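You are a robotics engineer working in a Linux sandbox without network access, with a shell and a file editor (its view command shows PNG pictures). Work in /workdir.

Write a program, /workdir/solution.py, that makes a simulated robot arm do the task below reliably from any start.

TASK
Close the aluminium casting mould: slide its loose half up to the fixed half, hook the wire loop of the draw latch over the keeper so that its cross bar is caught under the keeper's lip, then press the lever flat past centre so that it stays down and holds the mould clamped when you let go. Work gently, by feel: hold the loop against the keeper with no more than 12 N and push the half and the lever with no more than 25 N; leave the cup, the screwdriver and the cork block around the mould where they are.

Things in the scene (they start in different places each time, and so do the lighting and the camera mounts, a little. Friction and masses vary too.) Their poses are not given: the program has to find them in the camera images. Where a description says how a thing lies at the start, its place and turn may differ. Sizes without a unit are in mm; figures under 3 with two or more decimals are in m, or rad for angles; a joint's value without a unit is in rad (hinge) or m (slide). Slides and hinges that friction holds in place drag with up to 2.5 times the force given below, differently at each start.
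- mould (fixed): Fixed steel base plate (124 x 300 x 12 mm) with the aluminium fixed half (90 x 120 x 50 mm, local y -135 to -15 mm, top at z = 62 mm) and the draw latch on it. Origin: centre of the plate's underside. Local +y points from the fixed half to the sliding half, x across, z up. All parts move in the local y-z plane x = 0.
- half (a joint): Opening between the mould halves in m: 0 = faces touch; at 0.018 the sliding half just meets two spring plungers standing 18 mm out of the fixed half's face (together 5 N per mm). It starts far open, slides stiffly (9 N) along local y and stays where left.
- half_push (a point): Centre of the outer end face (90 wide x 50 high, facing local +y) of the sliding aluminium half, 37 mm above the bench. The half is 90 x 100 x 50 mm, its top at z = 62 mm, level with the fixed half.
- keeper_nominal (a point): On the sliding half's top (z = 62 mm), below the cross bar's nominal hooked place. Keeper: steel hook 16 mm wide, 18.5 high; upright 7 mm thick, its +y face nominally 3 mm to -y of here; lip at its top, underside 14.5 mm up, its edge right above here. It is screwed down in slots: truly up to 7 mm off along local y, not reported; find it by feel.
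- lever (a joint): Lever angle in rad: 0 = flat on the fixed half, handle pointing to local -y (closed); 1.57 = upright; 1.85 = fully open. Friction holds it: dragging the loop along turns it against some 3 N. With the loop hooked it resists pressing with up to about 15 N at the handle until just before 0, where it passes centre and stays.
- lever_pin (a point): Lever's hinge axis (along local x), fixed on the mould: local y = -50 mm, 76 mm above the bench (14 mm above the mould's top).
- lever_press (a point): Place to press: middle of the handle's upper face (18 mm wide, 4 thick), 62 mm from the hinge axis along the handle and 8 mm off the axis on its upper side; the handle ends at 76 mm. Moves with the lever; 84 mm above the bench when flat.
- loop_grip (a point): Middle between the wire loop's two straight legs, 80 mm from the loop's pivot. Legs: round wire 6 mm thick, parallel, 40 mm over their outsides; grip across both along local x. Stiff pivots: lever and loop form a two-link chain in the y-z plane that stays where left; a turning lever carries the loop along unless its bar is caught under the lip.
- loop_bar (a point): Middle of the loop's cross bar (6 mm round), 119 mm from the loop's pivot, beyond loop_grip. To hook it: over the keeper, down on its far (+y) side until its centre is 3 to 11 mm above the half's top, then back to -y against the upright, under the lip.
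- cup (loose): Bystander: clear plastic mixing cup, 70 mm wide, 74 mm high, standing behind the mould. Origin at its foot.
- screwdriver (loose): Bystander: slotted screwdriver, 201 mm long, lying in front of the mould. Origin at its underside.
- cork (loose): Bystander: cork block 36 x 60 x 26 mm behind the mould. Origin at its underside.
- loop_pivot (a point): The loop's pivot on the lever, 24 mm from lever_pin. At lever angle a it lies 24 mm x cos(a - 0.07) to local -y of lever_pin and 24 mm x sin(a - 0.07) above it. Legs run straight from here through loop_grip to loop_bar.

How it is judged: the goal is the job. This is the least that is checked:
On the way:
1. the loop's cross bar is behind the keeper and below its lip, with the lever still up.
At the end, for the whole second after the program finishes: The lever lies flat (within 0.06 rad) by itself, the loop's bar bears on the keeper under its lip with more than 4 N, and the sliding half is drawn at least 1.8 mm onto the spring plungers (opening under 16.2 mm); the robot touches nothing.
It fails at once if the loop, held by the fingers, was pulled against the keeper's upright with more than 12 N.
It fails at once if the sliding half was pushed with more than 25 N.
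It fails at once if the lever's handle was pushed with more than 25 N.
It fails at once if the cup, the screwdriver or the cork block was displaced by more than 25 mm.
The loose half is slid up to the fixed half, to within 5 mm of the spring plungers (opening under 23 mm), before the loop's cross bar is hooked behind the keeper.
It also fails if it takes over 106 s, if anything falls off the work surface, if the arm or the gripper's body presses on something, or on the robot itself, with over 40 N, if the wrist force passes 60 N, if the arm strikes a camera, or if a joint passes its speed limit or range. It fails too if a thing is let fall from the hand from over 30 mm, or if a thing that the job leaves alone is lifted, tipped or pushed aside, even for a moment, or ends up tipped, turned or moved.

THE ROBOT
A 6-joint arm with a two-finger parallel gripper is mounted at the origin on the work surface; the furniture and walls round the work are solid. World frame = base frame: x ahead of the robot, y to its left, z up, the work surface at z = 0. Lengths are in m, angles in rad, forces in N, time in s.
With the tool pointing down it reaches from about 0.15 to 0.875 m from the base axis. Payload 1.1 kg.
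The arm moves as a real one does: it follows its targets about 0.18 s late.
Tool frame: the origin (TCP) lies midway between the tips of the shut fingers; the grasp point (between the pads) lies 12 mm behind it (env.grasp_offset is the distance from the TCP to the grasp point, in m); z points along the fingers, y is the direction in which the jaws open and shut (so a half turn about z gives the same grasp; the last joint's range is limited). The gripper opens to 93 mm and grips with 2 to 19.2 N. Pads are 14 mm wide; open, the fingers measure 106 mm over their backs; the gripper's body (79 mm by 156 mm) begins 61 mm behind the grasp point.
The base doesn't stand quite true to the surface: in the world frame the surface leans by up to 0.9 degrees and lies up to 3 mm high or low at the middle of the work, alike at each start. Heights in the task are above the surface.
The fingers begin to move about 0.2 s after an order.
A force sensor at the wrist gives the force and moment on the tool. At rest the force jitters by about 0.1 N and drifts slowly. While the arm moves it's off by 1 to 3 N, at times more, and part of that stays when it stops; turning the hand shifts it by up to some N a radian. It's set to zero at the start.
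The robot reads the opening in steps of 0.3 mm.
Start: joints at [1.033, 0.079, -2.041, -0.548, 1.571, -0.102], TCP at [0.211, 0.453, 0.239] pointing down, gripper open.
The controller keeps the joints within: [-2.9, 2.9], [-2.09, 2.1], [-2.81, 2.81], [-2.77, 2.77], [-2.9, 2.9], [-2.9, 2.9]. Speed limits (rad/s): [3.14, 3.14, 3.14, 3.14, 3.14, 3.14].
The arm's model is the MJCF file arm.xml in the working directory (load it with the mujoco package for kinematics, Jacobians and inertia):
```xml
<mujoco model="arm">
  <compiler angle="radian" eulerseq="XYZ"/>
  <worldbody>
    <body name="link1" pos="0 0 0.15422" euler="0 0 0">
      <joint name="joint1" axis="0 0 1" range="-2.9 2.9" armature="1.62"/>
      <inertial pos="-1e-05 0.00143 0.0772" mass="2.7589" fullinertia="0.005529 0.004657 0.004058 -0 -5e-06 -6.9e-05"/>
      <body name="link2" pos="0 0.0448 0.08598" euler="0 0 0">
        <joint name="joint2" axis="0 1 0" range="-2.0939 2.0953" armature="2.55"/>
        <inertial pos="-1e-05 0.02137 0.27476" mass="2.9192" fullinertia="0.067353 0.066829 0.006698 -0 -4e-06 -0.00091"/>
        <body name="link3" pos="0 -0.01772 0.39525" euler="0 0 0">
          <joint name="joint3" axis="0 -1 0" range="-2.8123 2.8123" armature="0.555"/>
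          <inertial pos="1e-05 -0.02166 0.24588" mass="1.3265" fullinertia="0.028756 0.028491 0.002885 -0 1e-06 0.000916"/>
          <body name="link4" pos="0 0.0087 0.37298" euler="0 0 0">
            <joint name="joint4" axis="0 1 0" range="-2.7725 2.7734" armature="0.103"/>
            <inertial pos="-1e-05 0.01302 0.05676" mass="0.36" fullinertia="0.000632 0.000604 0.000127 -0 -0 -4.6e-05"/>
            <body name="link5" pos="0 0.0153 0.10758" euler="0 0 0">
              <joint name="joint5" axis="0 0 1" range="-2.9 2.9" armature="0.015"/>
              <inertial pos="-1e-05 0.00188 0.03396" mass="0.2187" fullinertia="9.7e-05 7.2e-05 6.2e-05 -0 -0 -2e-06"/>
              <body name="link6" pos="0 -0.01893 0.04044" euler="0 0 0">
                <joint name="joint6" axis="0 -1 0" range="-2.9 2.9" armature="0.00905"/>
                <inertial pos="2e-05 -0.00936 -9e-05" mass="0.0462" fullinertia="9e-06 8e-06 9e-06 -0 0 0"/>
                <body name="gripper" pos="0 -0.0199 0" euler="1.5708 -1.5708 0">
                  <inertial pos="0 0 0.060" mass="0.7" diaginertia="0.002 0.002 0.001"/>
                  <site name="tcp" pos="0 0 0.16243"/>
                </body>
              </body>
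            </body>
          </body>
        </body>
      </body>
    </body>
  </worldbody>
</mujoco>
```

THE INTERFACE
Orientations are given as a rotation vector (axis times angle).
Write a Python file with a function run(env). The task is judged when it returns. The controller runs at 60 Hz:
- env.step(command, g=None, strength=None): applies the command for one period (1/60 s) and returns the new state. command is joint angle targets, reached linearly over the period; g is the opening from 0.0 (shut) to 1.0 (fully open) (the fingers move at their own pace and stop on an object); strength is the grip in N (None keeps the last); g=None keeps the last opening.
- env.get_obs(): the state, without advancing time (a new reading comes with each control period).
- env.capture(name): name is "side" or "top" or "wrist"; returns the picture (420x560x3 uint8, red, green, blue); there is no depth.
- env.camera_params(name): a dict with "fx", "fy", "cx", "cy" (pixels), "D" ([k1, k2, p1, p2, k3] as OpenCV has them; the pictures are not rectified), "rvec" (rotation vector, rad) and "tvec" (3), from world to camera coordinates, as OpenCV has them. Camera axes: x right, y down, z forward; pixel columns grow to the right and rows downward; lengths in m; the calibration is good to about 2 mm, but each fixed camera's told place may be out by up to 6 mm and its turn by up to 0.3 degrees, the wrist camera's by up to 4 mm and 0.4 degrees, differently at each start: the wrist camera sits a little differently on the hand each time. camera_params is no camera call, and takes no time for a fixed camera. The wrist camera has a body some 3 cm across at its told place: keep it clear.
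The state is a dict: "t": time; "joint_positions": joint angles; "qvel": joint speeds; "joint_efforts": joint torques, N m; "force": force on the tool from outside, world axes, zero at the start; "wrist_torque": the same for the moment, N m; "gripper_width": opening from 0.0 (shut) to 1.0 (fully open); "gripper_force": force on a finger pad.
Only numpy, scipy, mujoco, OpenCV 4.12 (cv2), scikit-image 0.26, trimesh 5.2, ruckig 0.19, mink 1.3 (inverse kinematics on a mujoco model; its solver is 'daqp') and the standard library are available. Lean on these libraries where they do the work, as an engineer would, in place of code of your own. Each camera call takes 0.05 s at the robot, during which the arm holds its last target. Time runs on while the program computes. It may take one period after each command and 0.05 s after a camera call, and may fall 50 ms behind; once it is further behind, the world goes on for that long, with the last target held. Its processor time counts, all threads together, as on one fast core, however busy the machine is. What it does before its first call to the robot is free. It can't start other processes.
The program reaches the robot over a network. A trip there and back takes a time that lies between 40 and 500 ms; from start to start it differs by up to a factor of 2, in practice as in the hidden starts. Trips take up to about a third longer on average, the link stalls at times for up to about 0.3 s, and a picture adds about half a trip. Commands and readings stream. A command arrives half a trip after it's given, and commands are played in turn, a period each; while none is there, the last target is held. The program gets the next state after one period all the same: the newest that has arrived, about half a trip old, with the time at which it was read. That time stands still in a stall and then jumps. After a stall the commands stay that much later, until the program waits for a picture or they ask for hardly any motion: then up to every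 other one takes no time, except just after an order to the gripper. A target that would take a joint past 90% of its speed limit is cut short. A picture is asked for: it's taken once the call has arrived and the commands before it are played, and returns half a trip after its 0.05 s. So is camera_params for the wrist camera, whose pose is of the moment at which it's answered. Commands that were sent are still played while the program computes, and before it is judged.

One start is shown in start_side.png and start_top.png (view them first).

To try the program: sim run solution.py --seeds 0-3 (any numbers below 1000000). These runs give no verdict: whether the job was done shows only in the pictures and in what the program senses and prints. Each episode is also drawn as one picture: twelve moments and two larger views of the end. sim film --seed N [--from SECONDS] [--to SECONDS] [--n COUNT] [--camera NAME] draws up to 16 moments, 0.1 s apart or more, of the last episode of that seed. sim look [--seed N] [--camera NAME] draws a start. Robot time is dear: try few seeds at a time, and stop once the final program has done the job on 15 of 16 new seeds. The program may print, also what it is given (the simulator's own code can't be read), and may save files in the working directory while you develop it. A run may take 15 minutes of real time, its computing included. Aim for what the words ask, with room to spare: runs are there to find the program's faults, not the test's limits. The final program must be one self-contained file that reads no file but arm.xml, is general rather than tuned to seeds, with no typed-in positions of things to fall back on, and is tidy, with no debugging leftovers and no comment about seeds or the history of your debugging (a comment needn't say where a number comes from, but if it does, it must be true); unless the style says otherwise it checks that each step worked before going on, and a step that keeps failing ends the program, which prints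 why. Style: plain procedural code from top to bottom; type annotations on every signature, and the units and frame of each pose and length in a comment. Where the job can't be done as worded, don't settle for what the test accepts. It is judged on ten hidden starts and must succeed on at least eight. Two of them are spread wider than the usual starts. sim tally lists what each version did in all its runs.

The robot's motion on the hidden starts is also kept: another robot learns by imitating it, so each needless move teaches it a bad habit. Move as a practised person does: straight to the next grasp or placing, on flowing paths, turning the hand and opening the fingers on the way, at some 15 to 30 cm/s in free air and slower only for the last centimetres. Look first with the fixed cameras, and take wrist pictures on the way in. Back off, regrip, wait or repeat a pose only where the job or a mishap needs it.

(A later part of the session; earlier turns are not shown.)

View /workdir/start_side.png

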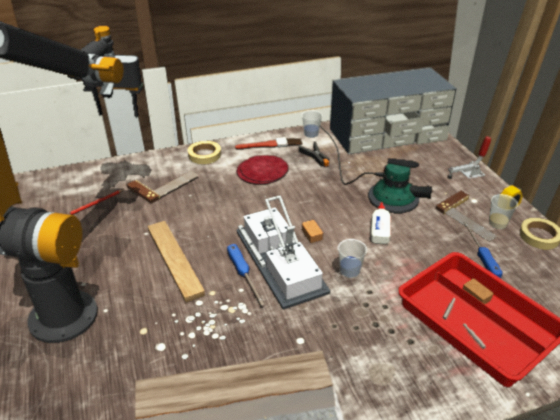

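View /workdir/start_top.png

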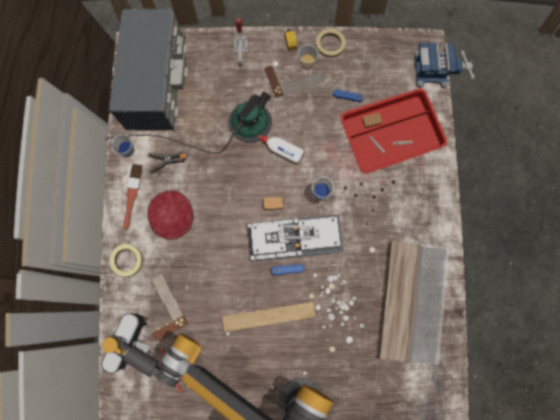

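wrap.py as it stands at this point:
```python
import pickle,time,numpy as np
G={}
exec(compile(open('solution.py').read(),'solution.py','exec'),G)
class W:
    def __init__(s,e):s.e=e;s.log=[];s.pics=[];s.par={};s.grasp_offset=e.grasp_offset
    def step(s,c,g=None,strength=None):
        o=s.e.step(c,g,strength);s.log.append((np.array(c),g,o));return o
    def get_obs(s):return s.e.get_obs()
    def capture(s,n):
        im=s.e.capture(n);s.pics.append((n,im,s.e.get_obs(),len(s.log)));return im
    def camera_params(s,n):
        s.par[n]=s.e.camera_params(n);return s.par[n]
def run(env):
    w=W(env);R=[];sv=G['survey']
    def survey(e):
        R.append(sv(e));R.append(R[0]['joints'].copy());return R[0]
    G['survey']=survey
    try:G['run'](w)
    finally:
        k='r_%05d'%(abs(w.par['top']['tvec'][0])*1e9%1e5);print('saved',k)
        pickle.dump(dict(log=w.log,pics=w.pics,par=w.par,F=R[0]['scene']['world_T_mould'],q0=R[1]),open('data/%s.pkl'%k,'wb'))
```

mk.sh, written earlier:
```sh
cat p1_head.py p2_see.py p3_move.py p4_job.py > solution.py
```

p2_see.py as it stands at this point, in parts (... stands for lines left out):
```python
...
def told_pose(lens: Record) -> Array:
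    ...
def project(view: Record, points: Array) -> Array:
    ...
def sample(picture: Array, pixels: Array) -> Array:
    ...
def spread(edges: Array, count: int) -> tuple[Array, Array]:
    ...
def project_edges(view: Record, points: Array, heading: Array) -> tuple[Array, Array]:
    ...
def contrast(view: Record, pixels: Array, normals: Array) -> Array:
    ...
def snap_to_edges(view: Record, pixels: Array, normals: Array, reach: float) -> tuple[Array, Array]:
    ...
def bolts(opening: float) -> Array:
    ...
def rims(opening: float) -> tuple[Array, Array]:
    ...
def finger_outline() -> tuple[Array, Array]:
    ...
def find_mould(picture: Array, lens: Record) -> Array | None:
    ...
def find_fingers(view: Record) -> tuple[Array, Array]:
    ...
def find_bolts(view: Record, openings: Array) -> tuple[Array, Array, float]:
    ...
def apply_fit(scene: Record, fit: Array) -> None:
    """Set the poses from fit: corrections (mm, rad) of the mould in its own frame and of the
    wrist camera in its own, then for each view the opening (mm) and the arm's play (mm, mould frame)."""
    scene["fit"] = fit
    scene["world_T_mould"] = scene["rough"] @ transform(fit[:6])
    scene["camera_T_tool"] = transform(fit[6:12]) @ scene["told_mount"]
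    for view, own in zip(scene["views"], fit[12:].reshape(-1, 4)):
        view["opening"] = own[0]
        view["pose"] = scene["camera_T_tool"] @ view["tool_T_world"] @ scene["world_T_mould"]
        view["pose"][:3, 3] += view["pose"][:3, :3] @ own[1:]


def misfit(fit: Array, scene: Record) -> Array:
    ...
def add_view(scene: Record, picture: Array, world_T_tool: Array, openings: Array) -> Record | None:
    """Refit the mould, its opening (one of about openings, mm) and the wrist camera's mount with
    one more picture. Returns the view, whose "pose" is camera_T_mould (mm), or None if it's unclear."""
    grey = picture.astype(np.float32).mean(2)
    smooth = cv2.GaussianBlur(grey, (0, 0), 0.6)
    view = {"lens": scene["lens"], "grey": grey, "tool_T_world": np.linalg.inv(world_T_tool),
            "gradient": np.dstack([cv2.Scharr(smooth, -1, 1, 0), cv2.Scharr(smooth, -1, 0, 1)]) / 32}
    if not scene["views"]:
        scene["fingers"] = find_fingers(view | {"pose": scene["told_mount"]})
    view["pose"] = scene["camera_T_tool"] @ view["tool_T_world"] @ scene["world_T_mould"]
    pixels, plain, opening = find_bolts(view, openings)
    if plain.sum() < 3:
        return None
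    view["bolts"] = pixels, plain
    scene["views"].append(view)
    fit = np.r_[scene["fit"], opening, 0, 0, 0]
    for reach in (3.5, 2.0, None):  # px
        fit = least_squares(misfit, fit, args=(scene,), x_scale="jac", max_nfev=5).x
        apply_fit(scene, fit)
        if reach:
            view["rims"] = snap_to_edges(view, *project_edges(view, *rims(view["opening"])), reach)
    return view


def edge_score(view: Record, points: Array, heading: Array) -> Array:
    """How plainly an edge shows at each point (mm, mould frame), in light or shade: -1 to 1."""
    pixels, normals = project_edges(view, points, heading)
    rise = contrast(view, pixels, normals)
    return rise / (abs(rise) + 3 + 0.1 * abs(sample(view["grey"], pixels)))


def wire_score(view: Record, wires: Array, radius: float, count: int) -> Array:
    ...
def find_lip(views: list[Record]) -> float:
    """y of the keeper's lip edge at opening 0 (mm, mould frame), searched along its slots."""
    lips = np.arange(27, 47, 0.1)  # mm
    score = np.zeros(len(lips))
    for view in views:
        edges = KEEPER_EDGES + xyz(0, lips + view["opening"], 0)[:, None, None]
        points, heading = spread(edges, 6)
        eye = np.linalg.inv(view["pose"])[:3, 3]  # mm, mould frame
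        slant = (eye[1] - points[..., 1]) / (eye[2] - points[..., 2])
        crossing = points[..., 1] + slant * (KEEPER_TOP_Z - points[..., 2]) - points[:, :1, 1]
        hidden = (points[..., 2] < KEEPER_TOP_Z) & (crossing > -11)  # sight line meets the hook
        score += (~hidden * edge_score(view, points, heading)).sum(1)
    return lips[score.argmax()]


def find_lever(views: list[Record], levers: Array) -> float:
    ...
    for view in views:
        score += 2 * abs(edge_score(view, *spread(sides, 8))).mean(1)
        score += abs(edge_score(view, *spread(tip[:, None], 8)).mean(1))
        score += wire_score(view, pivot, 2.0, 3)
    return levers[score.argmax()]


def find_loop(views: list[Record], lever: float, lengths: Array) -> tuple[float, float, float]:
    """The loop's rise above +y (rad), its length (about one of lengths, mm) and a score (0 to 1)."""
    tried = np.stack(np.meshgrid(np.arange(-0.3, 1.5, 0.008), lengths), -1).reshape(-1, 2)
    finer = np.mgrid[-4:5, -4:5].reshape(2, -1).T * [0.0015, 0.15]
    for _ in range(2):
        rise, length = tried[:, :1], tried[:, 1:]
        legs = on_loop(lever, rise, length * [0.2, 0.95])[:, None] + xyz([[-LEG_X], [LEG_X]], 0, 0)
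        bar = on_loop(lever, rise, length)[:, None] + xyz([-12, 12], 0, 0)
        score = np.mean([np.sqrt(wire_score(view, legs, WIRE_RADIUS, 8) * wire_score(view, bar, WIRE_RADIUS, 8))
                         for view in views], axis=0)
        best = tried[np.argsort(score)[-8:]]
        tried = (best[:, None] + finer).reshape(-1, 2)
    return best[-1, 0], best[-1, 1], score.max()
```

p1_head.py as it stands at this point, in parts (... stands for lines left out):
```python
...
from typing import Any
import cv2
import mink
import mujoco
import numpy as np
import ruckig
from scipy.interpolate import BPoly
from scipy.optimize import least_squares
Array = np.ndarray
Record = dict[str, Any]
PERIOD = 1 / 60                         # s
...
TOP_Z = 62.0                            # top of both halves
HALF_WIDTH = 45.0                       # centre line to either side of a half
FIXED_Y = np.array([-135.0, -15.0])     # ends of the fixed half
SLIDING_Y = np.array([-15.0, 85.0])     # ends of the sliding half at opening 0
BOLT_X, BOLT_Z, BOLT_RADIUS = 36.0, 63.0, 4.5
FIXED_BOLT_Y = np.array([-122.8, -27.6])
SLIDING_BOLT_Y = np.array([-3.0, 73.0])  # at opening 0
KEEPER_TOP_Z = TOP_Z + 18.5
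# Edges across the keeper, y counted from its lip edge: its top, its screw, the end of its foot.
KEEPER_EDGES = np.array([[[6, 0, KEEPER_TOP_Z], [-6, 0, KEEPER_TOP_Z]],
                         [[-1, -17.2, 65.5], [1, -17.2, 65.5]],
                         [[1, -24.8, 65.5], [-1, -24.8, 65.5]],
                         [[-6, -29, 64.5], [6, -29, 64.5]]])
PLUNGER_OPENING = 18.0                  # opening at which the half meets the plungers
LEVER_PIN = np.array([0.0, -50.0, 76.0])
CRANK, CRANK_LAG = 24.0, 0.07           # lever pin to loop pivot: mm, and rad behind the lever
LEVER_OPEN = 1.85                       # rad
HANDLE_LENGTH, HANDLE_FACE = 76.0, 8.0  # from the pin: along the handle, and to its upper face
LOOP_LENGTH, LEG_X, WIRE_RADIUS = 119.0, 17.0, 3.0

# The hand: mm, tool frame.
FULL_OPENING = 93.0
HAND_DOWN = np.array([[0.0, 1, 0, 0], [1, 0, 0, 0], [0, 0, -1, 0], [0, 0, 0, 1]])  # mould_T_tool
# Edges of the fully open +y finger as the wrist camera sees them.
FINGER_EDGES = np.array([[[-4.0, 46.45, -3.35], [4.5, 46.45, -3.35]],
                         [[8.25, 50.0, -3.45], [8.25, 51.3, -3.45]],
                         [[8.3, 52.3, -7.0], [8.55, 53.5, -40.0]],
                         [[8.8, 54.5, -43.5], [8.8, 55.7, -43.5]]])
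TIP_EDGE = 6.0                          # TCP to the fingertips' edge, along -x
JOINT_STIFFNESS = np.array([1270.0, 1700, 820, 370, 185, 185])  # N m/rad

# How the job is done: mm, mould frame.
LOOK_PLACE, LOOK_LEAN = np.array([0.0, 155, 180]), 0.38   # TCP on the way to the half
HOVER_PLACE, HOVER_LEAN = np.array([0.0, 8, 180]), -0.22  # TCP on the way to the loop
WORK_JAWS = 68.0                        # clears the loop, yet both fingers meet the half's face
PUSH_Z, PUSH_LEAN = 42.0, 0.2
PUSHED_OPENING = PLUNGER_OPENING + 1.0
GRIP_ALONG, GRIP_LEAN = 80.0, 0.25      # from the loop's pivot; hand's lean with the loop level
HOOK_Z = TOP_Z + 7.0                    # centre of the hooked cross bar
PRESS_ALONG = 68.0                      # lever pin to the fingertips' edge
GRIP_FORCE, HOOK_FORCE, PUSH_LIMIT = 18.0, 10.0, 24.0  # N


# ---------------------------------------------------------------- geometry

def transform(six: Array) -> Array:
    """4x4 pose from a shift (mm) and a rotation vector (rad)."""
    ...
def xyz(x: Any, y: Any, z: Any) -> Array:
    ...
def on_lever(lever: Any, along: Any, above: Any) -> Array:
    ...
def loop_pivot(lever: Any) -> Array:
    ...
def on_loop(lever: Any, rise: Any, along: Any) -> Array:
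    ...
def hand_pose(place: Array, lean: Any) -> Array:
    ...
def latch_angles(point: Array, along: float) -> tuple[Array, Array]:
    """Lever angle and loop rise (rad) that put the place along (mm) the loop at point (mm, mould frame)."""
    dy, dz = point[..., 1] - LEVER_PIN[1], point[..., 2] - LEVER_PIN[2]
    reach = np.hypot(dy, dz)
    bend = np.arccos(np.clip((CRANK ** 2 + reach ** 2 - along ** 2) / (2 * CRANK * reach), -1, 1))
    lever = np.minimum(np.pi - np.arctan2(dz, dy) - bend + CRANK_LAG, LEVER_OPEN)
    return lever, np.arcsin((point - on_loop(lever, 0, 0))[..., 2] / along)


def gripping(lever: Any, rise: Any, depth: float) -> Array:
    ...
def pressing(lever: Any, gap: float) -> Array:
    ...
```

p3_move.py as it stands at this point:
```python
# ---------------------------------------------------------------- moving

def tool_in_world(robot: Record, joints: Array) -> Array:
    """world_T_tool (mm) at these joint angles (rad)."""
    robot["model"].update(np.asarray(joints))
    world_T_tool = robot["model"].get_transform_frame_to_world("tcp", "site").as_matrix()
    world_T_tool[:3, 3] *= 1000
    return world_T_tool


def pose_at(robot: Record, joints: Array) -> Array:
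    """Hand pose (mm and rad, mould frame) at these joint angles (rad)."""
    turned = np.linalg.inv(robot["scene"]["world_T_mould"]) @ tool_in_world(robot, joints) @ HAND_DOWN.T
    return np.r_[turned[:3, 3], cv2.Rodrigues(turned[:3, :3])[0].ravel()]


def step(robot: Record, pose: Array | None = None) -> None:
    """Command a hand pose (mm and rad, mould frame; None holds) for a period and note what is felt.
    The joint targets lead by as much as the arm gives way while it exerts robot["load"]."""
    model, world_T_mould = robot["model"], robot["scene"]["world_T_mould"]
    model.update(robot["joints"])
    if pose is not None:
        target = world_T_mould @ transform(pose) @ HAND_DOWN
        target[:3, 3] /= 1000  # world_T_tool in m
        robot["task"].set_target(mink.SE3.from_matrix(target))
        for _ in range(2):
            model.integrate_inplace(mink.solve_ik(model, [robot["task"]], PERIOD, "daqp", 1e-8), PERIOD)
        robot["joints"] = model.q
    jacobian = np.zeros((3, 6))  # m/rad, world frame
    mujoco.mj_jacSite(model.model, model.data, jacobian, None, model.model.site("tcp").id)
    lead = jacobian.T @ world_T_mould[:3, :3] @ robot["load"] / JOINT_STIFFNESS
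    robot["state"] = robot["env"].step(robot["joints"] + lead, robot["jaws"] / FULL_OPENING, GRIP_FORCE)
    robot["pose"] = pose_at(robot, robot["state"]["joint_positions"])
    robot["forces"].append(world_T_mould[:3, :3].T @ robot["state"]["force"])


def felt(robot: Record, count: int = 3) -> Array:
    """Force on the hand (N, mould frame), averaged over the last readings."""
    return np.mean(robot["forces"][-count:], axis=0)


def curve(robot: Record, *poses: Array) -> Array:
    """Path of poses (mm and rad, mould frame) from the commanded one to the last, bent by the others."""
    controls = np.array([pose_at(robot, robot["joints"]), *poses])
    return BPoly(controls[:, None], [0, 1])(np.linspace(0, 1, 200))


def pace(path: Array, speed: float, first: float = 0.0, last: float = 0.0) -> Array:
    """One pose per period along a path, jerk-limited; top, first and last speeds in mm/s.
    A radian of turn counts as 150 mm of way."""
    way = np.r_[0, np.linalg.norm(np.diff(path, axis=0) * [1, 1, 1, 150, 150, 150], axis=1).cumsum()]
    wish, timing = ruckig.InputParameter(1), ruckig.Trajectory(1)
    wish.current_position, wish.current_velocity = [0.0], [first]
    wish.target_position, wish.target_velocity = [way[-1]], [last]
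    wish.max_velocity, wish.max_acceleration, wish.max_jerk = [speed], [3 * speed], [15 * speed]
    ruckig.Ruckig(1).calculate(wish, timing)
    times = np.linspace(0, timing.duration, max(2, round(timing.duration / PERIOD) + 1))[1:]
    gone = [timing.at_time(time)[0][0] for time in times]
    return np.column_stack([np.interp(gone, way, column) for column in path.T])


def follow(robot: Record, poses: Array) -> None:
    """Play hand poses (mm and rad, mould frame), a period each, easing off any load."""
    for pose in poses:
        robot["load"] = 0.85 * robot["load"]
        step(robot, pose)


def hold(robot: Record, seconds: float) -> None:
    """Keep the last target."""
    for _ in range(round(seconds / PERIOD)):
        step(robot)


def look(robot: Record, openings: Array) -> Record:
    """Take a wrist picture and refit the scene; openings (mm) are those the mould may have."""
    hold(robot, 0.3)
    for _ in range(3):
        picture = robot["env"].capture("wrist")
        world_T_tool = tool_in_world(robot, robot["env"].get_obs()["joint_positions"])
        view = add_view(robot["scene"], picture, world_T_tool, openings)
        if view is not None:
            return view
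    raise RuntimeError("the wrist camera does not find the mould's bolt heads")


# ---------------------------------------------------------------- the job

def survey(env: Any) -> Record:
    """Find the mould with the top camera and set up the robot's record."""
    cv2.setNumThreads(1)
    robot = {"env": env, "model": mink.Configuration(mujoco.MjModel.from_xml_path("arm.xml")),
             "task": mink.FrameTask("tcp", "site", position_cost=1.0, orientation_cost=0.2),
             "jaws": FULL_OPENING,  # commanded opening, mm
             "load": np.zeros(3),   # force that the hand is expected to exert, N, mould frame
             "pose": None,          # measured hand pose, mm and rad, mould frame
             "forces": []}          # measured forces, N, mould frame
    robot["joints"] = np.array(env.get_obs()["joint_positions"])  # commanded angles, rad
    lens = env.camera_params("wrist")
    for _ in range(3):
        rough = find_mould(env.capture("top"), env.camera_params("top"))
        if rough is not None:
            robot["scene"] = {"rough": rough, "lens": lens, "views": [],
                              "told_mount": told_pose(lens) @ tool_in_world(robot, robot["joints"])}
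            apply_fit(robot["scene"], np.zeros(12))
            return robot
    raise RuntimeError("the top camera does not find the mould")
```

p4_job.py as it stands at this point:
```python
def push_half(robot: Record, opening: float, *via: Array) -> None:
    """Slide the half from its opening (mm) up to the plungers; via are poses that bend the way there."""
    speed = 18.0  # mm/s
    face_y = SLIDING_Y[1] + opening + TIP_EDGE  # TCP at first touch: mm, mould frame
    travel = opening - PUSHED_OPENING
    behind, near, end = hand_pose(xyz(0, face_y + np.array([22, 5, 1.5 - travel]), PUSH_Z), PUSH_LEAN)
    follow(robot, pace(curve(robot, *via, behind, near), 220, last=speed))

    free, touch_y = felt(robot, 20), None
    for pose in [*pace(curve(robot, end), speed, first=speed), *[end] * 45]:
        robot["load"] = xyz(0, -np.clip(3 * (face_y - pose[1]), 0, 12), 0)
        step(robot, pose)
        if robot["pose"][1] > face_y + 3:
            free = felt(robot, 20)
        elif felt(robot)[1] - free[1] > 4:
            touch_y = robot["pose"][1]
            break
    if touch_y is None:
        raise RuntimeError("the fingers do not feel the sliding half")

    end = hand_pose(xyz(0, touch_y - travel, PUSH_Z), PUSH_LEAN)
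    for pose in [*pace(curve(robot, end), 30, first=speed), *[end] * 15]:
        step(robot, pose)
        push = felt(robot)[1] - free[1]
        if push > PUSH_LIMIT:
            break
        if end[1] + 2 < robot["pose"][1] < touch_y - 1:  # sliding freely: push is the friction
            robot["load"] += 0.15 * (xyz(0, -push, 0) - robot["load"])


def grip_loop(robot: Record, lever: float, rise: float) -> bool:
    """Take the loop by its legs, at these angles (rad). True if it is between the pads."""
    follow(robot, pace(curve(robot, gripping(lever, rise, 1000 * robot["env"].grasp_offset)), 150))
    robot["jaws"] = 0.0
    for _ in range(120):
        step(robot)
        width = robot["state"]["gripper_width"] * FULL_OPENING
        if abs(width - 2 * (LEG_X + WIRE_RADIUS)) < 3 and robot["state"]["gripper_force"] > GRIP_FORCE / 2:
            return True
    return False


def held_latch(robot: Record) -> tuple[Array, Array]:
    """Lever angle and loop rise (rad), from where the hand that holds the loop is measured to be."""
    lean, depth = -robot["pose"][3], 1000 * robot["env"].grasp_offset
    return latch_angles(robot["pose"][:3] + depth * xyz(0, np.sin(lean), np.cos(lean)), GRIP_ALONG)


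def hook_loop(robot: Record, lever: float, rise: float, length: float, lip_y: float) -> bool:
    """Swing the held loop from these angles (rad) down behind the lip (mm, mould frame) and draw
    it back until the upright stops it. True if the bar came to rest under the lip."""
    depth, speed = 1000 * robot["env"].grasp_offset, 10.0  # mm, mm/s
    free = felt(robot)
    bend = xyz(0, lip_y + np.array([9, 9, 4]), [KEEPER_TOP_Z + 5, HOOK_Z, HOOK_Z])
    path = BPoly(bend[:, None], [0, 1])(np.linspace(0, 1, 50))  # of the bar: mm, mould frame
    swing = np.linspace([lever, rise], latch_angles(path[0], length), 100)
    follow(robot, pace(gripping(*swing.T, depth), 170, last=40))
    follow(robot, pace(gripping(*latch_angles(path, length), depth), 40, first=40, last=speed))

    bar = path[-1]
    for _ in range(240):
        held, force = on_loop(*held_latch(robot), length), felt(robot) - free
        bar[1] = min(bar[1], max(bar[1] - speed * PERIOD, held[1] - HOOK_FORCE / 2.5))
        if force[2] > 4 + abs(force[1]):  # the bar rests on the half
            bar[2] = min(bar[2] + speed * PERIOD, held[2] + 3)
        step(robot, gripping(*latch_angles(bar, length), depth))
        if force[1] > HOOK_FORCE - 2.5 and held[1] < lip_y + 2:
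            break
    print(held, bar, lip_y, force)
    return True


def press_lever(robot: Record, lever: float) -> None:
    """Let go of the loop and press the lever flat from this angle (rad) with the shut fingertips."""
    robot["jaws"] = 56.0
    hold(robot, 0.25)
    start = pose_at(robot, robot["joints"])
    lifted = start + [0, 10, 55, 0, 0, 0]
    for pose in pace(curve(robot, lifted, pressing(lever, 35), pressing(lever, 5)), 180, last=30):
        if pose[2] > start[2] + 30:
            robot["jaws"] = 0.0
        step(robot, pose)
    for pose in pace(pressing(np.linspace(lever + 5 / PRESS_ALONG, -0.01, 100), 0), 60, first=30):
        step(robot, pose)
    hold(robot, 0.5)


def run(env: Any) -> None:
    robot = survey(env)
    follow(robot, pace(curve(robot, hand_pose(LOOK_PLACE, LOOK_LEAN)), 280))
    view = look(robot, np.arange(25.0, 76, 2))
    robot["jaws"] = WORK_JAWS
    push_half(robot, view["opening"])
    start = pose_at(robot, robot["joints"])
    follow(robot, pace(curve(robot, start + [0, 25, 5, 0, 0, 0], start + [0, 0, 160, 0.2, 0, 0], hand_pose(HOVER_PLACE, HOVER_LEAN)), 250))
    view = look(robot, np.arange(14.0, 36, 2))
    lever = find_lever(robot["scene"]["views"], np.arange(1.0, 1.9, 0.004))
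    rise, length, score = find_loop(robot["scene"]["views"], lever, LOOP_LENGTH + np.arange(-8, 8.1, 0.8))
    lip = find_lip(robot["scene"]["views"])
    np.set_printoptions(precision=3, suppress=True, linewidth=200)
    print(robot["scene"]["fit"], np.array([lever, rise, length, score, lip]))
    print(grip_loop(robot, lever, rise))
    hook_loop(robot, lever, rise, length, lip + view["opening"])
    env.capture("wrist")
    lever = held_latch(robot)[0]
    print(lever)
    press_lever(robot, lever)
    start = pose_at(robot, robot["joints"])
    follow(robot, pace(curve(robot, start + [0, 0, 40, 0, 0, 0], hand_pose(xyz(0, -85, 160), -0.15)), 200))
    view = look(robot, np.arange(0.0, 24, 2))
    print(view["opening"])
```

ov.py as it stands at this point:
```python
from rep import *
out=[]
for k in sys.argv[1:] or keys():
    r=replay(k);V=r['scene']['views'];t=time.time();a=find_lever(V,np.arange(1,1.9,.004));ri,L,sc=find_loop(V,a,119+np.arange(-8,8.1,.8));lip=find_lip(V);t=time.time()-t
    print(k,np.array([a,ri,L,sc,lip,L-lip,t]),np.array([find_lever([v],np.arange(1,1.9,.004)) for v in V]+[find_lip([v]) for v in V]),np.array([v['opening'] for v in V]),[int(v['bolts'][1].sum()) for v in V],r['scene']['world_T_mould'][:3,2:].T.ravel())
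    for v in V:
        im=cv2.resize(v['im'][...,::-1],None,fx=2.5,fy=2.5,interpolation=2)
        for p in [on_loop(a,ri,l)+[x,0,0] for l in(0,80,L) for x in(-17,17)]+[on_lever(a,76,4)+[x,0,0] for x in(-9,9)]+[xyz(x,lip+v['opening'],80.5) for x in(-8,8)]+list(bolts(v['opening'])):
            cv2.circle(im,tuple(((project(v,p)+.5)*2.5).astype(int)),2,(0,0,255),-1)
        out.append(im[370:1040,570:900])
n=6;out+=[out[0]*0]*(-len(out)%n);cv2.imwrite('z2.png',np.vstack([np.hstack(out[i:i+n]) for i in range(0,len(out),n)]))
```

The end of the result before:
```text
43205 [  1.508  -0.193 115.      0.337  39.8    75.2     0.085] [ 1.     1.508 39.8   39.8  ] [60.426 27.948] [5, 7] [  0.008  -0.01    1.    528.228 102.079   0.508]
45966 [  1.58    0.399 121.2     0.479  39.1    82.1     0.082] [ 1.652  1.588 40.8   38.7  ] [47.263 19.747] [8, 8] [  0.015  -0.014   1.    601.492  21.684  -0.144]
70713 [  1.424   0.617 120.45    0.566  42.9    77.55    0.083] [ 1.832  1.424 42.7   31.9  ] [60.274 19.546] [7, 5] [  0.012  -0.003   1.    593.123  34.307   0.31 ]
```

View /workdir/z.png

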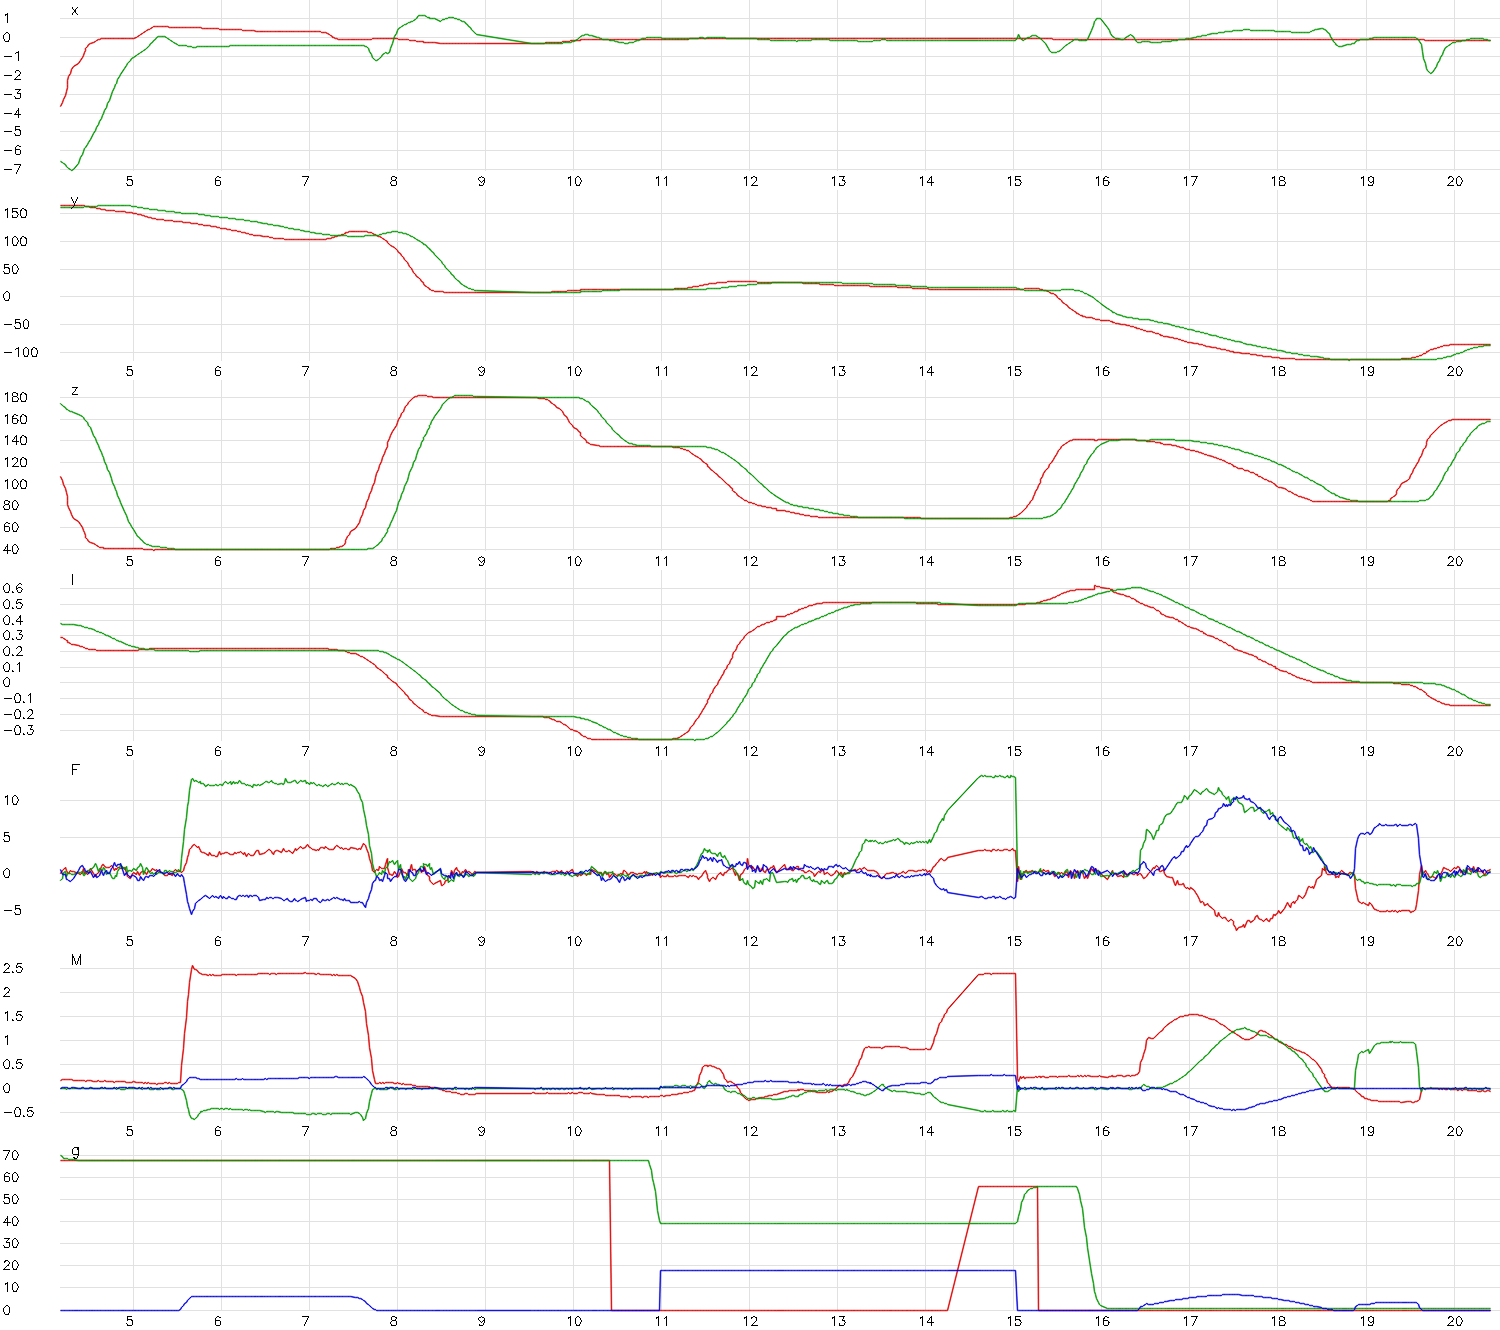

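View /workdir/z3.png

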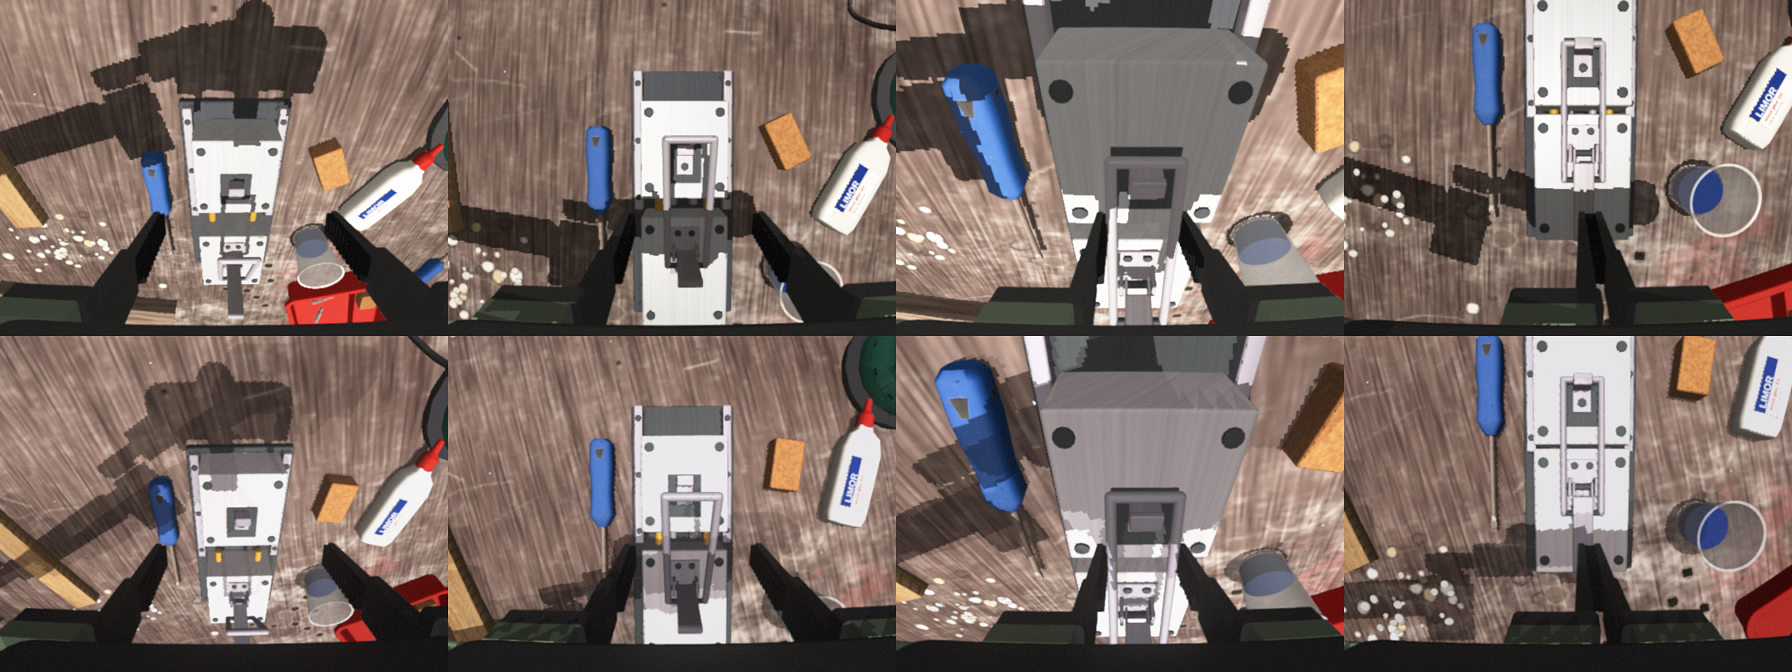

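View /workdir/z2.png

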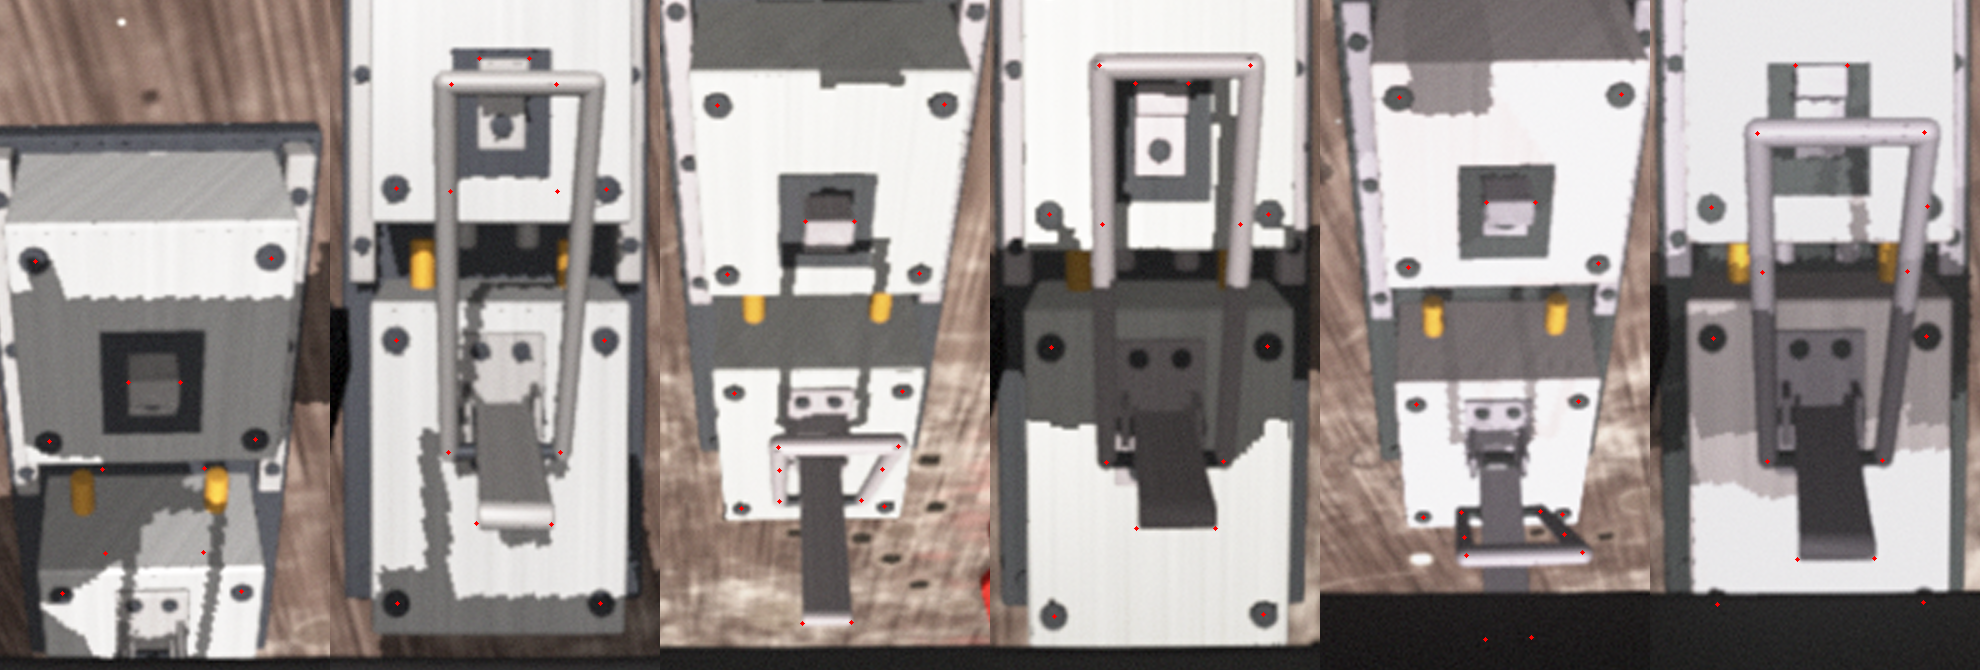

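```bash
cd /workdir; python - <<'E'
def sub(s,a,b):
    assert a in s,a
    return s.replace(a,b,1)
s=open('p2_see.py').read()
s=sub(s,'''3 + 0.1 * abs(sample(view["grey"], pixels)))''','''2 + 0.08 * abs(sample(view["light"], pixels)))''')
s=sub(s,'''            "gradient":''','''            "light": cv2.blur(cv2.dilate(grey, np.ones((7, 7))), (3, 3)),
            "gradient":''')
s=sub(s,'''    view["pose"] = scene["camera_T_tool"] @ view["tool_T_world"] @ scene["world_T_mould"]
    pixels, plain''','''    view["gradient"][PALM_ROW:] = 0
    view["pose"] = scene["camera_T_tool"] @ view["tool_T_world"] @ scene["world_T_mould"]
    pixels, plain''')
s=sub(s,"np.arange(27, 47, 0.1)","np.arange(29, 49, 0.1)")
s=s[:s.index('def find_loop')]+'''def find_loop(views: list[Record], lever: float, rises: Array, lengths: Array) -> tuple[float, float]:
    """The loop's rise above +y (rad) and its length (mm), about one of rises and of lengths.
    The last view looks down on the loop; in an earlier one it may be out of sight."""
    tried = np.stack(np.meshgrid(rises, lengths), -1).reshape(-1, 2)
    finer = np.mgrid[-4:5, -3:4].reshape(2, -1).T * [0.0015, 0.1]
    for _ in range(2):
        rise, length = tried[:, :1, None], tried[:, 1:, None]
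        leg = on_loop(lever, rise, length * [0.2, 0.95])
        wires = (leg - [LEG_X, 0, 0], leg + [LEG_X, 0, 0],
                 on_loop(lever, rise, length) + xyz([-12, 12], 0, 0))
        shown = np.cbrt([np.prod([wire_score(view, wire, WIRE_RADIUS, 10) for wire in wires], axis=0)
                         for view in views])
        order = np.argsort(shown[-1] * np.prod(0.3 + shown[:-1].clip(0.2), axis=0))
        best = tried[order[-8:]]
        tried = (best[:, None] + finer).reshape(-1, 2)
    if shown[-1, order[-1]] < 0.2:
        raise RuntimeError("the wrist camera does not find the wire loop")
    return best[-1, 0], best[-1, 1]


'''
open('p2_see.py','w').write(s)
s=open('p1_head.py').read()
s=sub(s,"np.array([0.0, 155, 180]), 0.38 ","np.array([0.0, 148, 200]), 0.4  ")
s=sub(s,"np.array([0.0, 8, 180]), -0.22","np.array([0.0, 8, 180]), -0.15")
s=sub(s,"PLUNGER_OPENING + 1.0","PLUNGER_OPENING + 0.7")
s=sub(s,"PLUNGER_OPENING = 18.0                  # opening at which the half meets the plungers\n",'''PLUNGER_OPENING = 18.0                  # opening at which the half meets the plungers
PLUNGER_RATE = 5.0                      # N/mm
HALF_DRAG = 12.0                        # N, typical
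''')
s=sub(s,"JOINT_STIFFNESS =","PALM_ROW = 380                          # px: the gripper's body may fill the picture below this\nJOINT_STIFFNESS =")
s=sub(s,"  # N m/rad\n","  # N m/rad\nHAND_STIFFNESS = 2.7                    # N/mm along the mould, roughly\n")
s=sub(s,"GRIP_FORCE, HOOK_FORCE, PUSH_LIMIT = 18.0, 10.0, 24.0  # N",'''GRIP_FORCE = 18.0                       # N
HOOK_FORCE = 4.0                        # N on the keeper, over the lever's drag
PUSH_LIMIT = 23.5                       # N: a push or press is broken off above this
TRIES = 3''')
s=sub(s,"(point - on_loop(lever, 0, 0))","(point - loop_pivot(lever))")
open('p1_head.py','w').write(s)
s=open('p3_move.py').read()
s=s.replace("for _ in range(3):","for _ in range(TRIES):")
s=sub(s,'''    robot["forces"].append(''','''    robot["velocity"] = 1000 * world_T_mould[:3, :3].T @ jacobian @ robot["state"]["qvel"]
    robot["forces"].append(''')
s=sub(s,'''             "forces": []''','''             "velocity": None,      # measured TCP velocity, mm/s, mould frame
             "forces": []''')
s=sub(s,"hold(robot, 0.3)","hold(robot, 0.35)")
open('p3_move.py','w').write(s)
E
cat > p4_job.py <<'E'
def push_half(robot: Record, opening: float, *via: Array) -> None:
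    """Slide the half from its opening (mm) up to the plungers; via are poses that bend the way there."""
    speed = 18.0  # mm/s
    face_y = SLIDING_Y[1] + opening + TIP_EDGE  # TCP at first touch: mm, mould frame
    travel = opening - PUSHED_OPENING  # mm
    behind, near, end = hand_pose(xyz(0, face_y + np.array([22, 5, 0.5 - travel]), PUSH_Z), PUSH_LEAN)
    follow(robot, pace(curve(robot, *via, behind, near), 220, last=speed))

    free = felt(robot, 20)
    for pose in [*pace(curve(robot, end), speed, first=speed), *[end] * 60]:
        robot["load"] = xyz(0, -np.clip(HAND_STIFFNESS * (face_y - pose[1]), 0, HALF_DRAG), 0)
        step(robot, pose)
        if robot["pose"][1] > face_y + 3 or robot["pose"][2] > TOP_Z:
            free = felt(robot, 20)
        elif felt(robot)[1] - free[1] > 4:
            break
    else:
        raise RuntimeError("the fingers do not feel the sliding half")

    touch_y = robot["pose"][1]  # mm, mould frame
    end = hand_pose(xyz(0, touch_y - travel, PUSH_Z), PUSH_LEAN)
    for pose in [*pace(curve(robot, end), 30, first=speed), *[end] * 15]:
        step(robot, pose)
        push = felt(robot, 6)[1] - free[1]
        if push > PUSH_LIMIT:
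            break
        if end[1] + 2 < robot["pose"][1] < touch_y - 1:  # sliding freely: the push is its drag
            robot["load"] += 0.15 * (xyz(0, -push, 0) - robot["load"])


def close_half(robot: Record) -> None:
    """Push the half up to the plungers, and check it from above the loop."""
    follow(robot, pace(curve(robot, hand_pose(LOOK_PLACE, LOOK_LEAN)), 280))
    opening, via = look(robot, np.arange(24.0, 82, 2))["opening"], []
    robot["jaws"] = WORK_JAWS
    for _ in range(TRIES):
        push_half(robot, opening, *via)
        place = pose_at(robot, robot["joints"])[:3]  # mm, mould frame
        follow(robot, pace(curve(robot, hand_pose(place + [0, 22, 5], PUSH_LEAN),
                                 hand_pose(place + [0, 0, 150], 0), hand_pose(HOVER_PLACE, HOVER_LEAN)), 250))
        opening = look(robot, np.arange(14, opening + 3, 2))["opening"]
        if opening < PLUNGER_OPENING + 3.5:
            return
        via = hand_pose(xyz(0, SLIDING_Y[1] + opening + 40, [HOVER_PLACE[2], 2 * TOP_Z]), PUSH_LEAN)
    raise RuntimeError(f"the half does not slide up to the plungers (opening {opening:.1f} mm)")


def grip_loop(robot: Record, lever: float, rise: float) -> str | None:
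    """Take the loop by its legs, at these angles (rad). Returns what went wrong, if anything."""
    follow(robot, pace(curve(robot, gripping(lever, rise, 1000 * robot["env"].grasp_offset)), 150))
    robot["jaws"] = 0.0
    for _ in range(120):
        step(robot)
        width = robot["state"]["gripper_width"] * FULL_OPENING  # mm
        if abs(width - 2 * (LEG_X + WIRE_RADIUS)) < 3 and robot["state"]["gripper_force"] > GRIP_FORCE / 2:
            return None
    return "the fingers do not close on the loop's legs"


def held_latch(robot: Record) -> tuple[Array, Array]:
    """Lever angle and loop rise (rad), from where the hand that holds the loop is measured to be."""
    lean, depth = -robot["pose"][3], 1000 * robot["env"].grasp_offset  # rad, mm
    return latch_angles(robot["pose"][:3] + depth * xyz(0, np.sin(lean), np.cos(lean)), GRIP_ALONG)


def hook_loop(robot: Record, lever: float, rise: float, length: float, lip_y: float) -> str | None:
    """Swing the held loop (length in mm) from these angles (rad) down behind the lip (mm, mould frame)
    and draw it back until the keeper is felt. Returns what went wrong, if anything."""
    depth, speed = 1000 * robot["env"].grasp_offset, 10.0  # mm, mm/s
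    free = np.median(robot["forces"][-20:], axis=0)
    bend = xyz(0, lip_y + np.array([9, 9, 3]), [KEEPER_TOP_Z + 5, HOOK_Z, HOOK_Z])
    path = BPoly(bend[:, None], [0, 1])(np.linspace(0, 1, 50))  # of the bar: mm, mould frame
    swing = np.linspace([lever, rise], latch_angles(path[0], length), 100)
    follow(robot, pace(gripping(*swing.T, depth), 190, last=40))
    follow(robot, pace(gripping(*latch_angles(path, length), depth), 40, first=40, last=speed))

    # The target stays just ahead of the last measured place, so late readings cannot raise the pull.
    target, drag = path[-1], 4.0  # of the bar: mm, mould frame; of the lever: N
    for _ in range(400):
        bar, force = on_loop(*held_latch(robot), length), felt(robot) - free
        if robot["velocity"][1] < -2 and abs(robot["velocity"][2]) < 8:
            drag += 0.1 * (np.clip(force[1], 3, 7.5) - drag)
        elif np.linalg.norm(robot["velocity"]) < 1.5 and force[1] > drag + HOOK_FORCE / 2:
            if abs(bar[2] - HOOK_Z) < 4.5 and force[2] < force[1]:
                return None
        if force[2] > max(4, force[1]):  # the bar rests on something
            if bar[2] > HOOK_Z + 8 and robot["velocity"][2] > -2:
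                return "the bar comes down on top of the keeper"
            target[2] = min(target[2] + speed * PERIOD, bar[2] + 2, HOOK_Z + 4)
        lead = (drag + HOOK_FORCE) / HAND_STIFFNESS  # mm
        target[1] = np.clip(bar[1] - lead, target[1] - speed * PERIOD, target[1])
        if target[1] < lip_y - 15:
            break
        step(robot, gripping(*latch_angles(target, length), depth))
    return "the bar does not meet the keeper's upright"


def press_lever(robot: Record, length: float, lip: float) -> str | None:
    """Let go of the loop (length in mm) and press the lever flat with the shut fingertips; lip is the
    lip's y at opening 0 (mm, mould frame). Returns what went wrong, if anything."""
    lever, gap, speed = held_latch(robot)[0], 6.0, 30.0  # rad, mm, mm/s
    robot["jaws"] = 56.0
    hold(robot, 0.25)
    start = pose_at(robot, robot["joints"])
    way = curve(robot, start + [0, 10, 55, 0, 0, 0], pressing(lever, 35), pressing(lever, gap))
    for pose in pace(way, 180, last=speed):
        if pose[2] > start[2] + 30:  # clear of the loop
            robot["jaws"] = 0.0
        step(robot, pose)

    angles = np.linspace(0, lever + gap / PRESS_ALONG, 100)
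    pivots = loop_pivot(angles)
    openings = pivots[:, 1] + np.sqrt(length ** 2 - (pivots[:, 2] - HOOK_Z) ** 2) - lip  # mm
    tension = PLUNGER_RATE * (PLUNGER_OPENING - openings).clip(0)  # N
    resistance = (tension + np.minimum(tension, HALF_DRAG)) * np.gradient(openings, angles) / PRESS_ALONG
    arc = pressing(angles, 0)
    for pose in [*pace(arc[::-1], 65, first=speed), *[arc[0]] * 90]:
        aim, at = (np.linalg.norm(arc[:, :3] - hand[:3], axis=1).argmin() for hand in (pose, robot["pose"]))
        expected = -max(resistance[aim], 0) * xyz(0, np.sin(angles[aim]), np.cos(angles[aim]))
        robot["load"] += 0.3 * (expected - robot["load"])
        step(robot, pose)
        push = np.linalg.norm(felt(robot, 6)[1:])
        if push > PUSH_LIMIT:
            return "the lever resists too much"
        if resistance[at] > 6.5 and push < 3.5:
            return "the bar slips off the keeper"
        if aim == 0 and angles[at] < 0.035:
            return None
    return "the lever does not go flat"


def withdraw(robot: Record) -> None:
    """After a mishap, let go and return above the loop."""
    robot["jaws"] = WORK_JAWS
    follow(robot, np.linspace(pose_at(robot, robot["joints"]), robot["pose"], 15))
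    above = hand_pose(xyz(0, robot["pose"][1], HOVER_PLACE[2] + 20), 0)
    follow(robot, pace(curve(robot, above, hand_pose(HOVER_PLACE, HOVER_LEAN)), 200))


def close_latch(robot: Record) -> None:
    """From above the loop: hook it over the keeper and press the lever flat."""
    views = robot["scene"]["views"]  # those that show the latch as it stands
    levers, rises = np.arange(1.0, 1.9, 0.004), np.arange(0.05, 1.1, 0.008)  # rad
    lengths = LOOP_LENGTH + np.arange(-3, 5.1, 0.6)  # mm
    for _ in range(TRIES):
        lip = find_lip(robot["scene"]["views"])
        lever = find_lever(views, levers)
        rise, length = find_loop(views, lever, rises, lengths)
        fault = (grip_loop(robot, lever, rise)
                 or hook_loop(robot, lever, rise, length, lip + views[-1]["opening"])
                 or press_lever(robot, length, lip))
        if fault is None:
            return
        print(f"Mishap: {fault}.")
        withdraw(robot)
        views = [look(robot, np.arange(0.0, 26, 2))]
        levers, rises, lengths = np.arange(0, 1.9, 0.004), np.arange(-0.3, 1.1, 0.008), np.array([length])
    raise RuntimeError(fault)


def check_clamped(robot: Record) -> float:
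    """Lift off the lever and see that the latch holds by itself. Returns the opening (mm)."""
    place = pose_at(robot, robot["joints"])[:3]  # mm, mould frame
    follow(robot, pace(curve(robot, hand_pose(place + [0, 0, 30], 0), hand_pose(place + [0, 10, 75], -0.2)), 200))
    opening = look(robot, np.arange(0.0, 26, 2))["opening"]
    if opening > PLUNGER_OPENING - 1.8:
        raise RuntimeError(f"the latch does not hold the mould shut (opening {opening:.1f} mm)")
    return opening


def run(env: Any) -> None:
    """Do the whole job, or print why it stopped."""
    try:
        robot = survey(env)
        close_half(robot)
        close_latch(robot)
        print(f"The mould is clamped (opening {check_clamped(robot):.1f} mm).")
    except RuntimeError as fault:
        print(f"Stopped: {fault}.")
E
sh mk.sh
cat >> wrap.py <<'E'
np.set_printoptions(precision=2,suppress=True,linewidth=200)
def spy(name,after):
    f=G[name]
    def g(*a):
        n=len(a[0]['forces']) if isinstance(a[0],dict) else 0
        r=f(*a);after(a,r,n);return r
    G[name]=g
def pk(a,n):
    F=np.array(a[0]['forces'][n:]);return 'peak|F| %.1f'%np.linalg.norm(F,axis=1).max(),abs(F).max(0)
spy('look',lambda a,r,n:print('look: opening %.2f bolts %d'%(r['opening'],r['bolts'][1].sum()),a[0]['scene']['fit'][-3:]))
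spy('find_loop',lambda a,r,n:print('lever %.3f rise %.3f L %.1f'%(a[1],*r)))
spy('push_half',lambda a,r,n:print('push',*pk(a,n)))
spy('hook_loop',lambda a,r,n:print('hook',r,'bar',G['on_loop'](*G['held_latch'](a[0]),a[3]),'lip_y %.1f lever %.2f'%(a[4],G['held_latch'](a[0])[0]),*pk(a,n)))
spy('press_lever',lambda a,r,n:print('pull after',abs(np.array(a[0]['forces'][n:n+50])).max(0),'press',r,*pk(a,n+55),a[0]['pose'][:3]))
E
sed -i 's/ri,L,sc=find_loop(V,a,119+np.arange(-8,8.1,.8))/ri,L=find_loop(V,a,np.arange(.05,1.1,.008),119+np.arange(-3,5.1,.6));sc=0/' ov.py; python ov.py; sim run wrap.py --seeds 5-7
```

```text
43205 [  1.568   0.499 121.3     0.     39.7    81.6     0.048] [ 1.     1.568 39.9   39.7  ] [59.983 27.91 ] [5, 7] [  0.007  -0.005   1.    528.18  101.942   0.678]
45966 [  1.584   0.4   121.2     0.     39.     82.2     0.049] [ 1.7    1.584 40.8   38.8  ] [47.148 19.743] [8, 8] [  0.015  -0.013   1.    601.523  21.619  -0.123]
70713 [  1.424   0.615 120.8     0.     42.9    77.9     0.049] [ 1.42   1.424 42.6   31.8  ] [60.255 19.553] [7, 5] [  0.012  -0.003   1.    593.101  34.291   0.317]
seed 5: ran (21.0 s, 0.62 s of it while the program computed)
  peaks (forces smoothed over 0.04 s; joint_speed as a share of its limit): {'wrist_N': 13.41, 'joint_speed': 0.25}
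  printed:
    look: opening 48.03 bolts 8 [-0.    0.    0.01]
    push peak|F| 13.9 [ 3.73 12.67  5.93]
    look: opening 18.91 bolts 8 [ 0.05 -0.2   0.04]
    lever 1.620 rise 0.381 L 120.4
    hook None bar [ 0.   56.98 67.96] lip_y 55.6 lever 1.23 peak|F| 6.8 [3.52 5.64 2.17]
    pull after [ 3.94 10.34  1.71] press None peak|F| 8.6 [1.67 7.95 3.73] [  -0.36 -112.28   85.9 ]
    look: opening 9.49 bolts 6 [0.45 0.35 0.18]
    The mould is clamped (opening 9.5 mm).
    saved r_09158
seed 6: ran (20.73 s, 0.63 s of it while the program computed)
  peaks (forces smoothed over 0.04 s; joint_speed as a share of its limit): {'wrist_N': 18.09, 'joint_speed': 0.28}
  printed:
    look: opening 41.56 bolts 8 [-0.    0.    0.02]
    push peak|F| 15.9 [ 4.45 13.14  8.97]
    look: opening 19.22 bolts 8 [-0.07  0.2  -0.17]
    lever 1.616 rise 0.392 L 121.7
    hook None bar [ 0.   52.19 67.65] lip_y 51.8 lever 0.86 peak|F| 18.9 [ 8.51 11.05 12.95]
    pull after [ 7.99 12.45 12.51] press None peak|F| 7.0 [2.7  2.01 6.88] [  -0.69 -111.53   85.73]
    look: opening 13.26 bolts 6 [ 0.35  0.59 -0.03]
    The mould is clamped (opening 13.3 mm).
    saved r_25747
seed 7: ran (22.46 s, 0.62 s of it while the program computed)
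  peaks (forces smoothed over 0.04 s; joint_speed as a share of its limit): {'wrist_N': 13.44, 'joint_speed': 0.32}
  printed:
    look: opening 60.34 bolts 6 [-0.   -0.01  0.02]
    push peak|F| 14.8 [ 3.07 13.02  6.35]
    look: opening 18.55 bolts 7 [ 0.16  0.02 -0.03]
    lever 1.552 rise 0.558 L 120.8
    hook None bar [ 0.   60.33 68.11] lip_y 59.6 lever 1.37 peak|F| 6.9 [3.78 5.83 2.88]
    pull after [ 4.03 10.7   1.41] press None peak|F| 11.8 [ 1.85 10.35  6.47] [  -0.6  -112.31   85.94]
    look: opening 5.94 bolts 6 [0.41 0.37 0.05]
    The mould is clamped (opening 5.9 mm).
    saved r_86409
seed 5 drawn, picture: /workdir/pics/film_13_5.png
seed 6 drawn, picture: /workdir/pics/film_13_6.png
seed 7 drawn, picture: /workdir/pics/film_13_7.png
3 run
```

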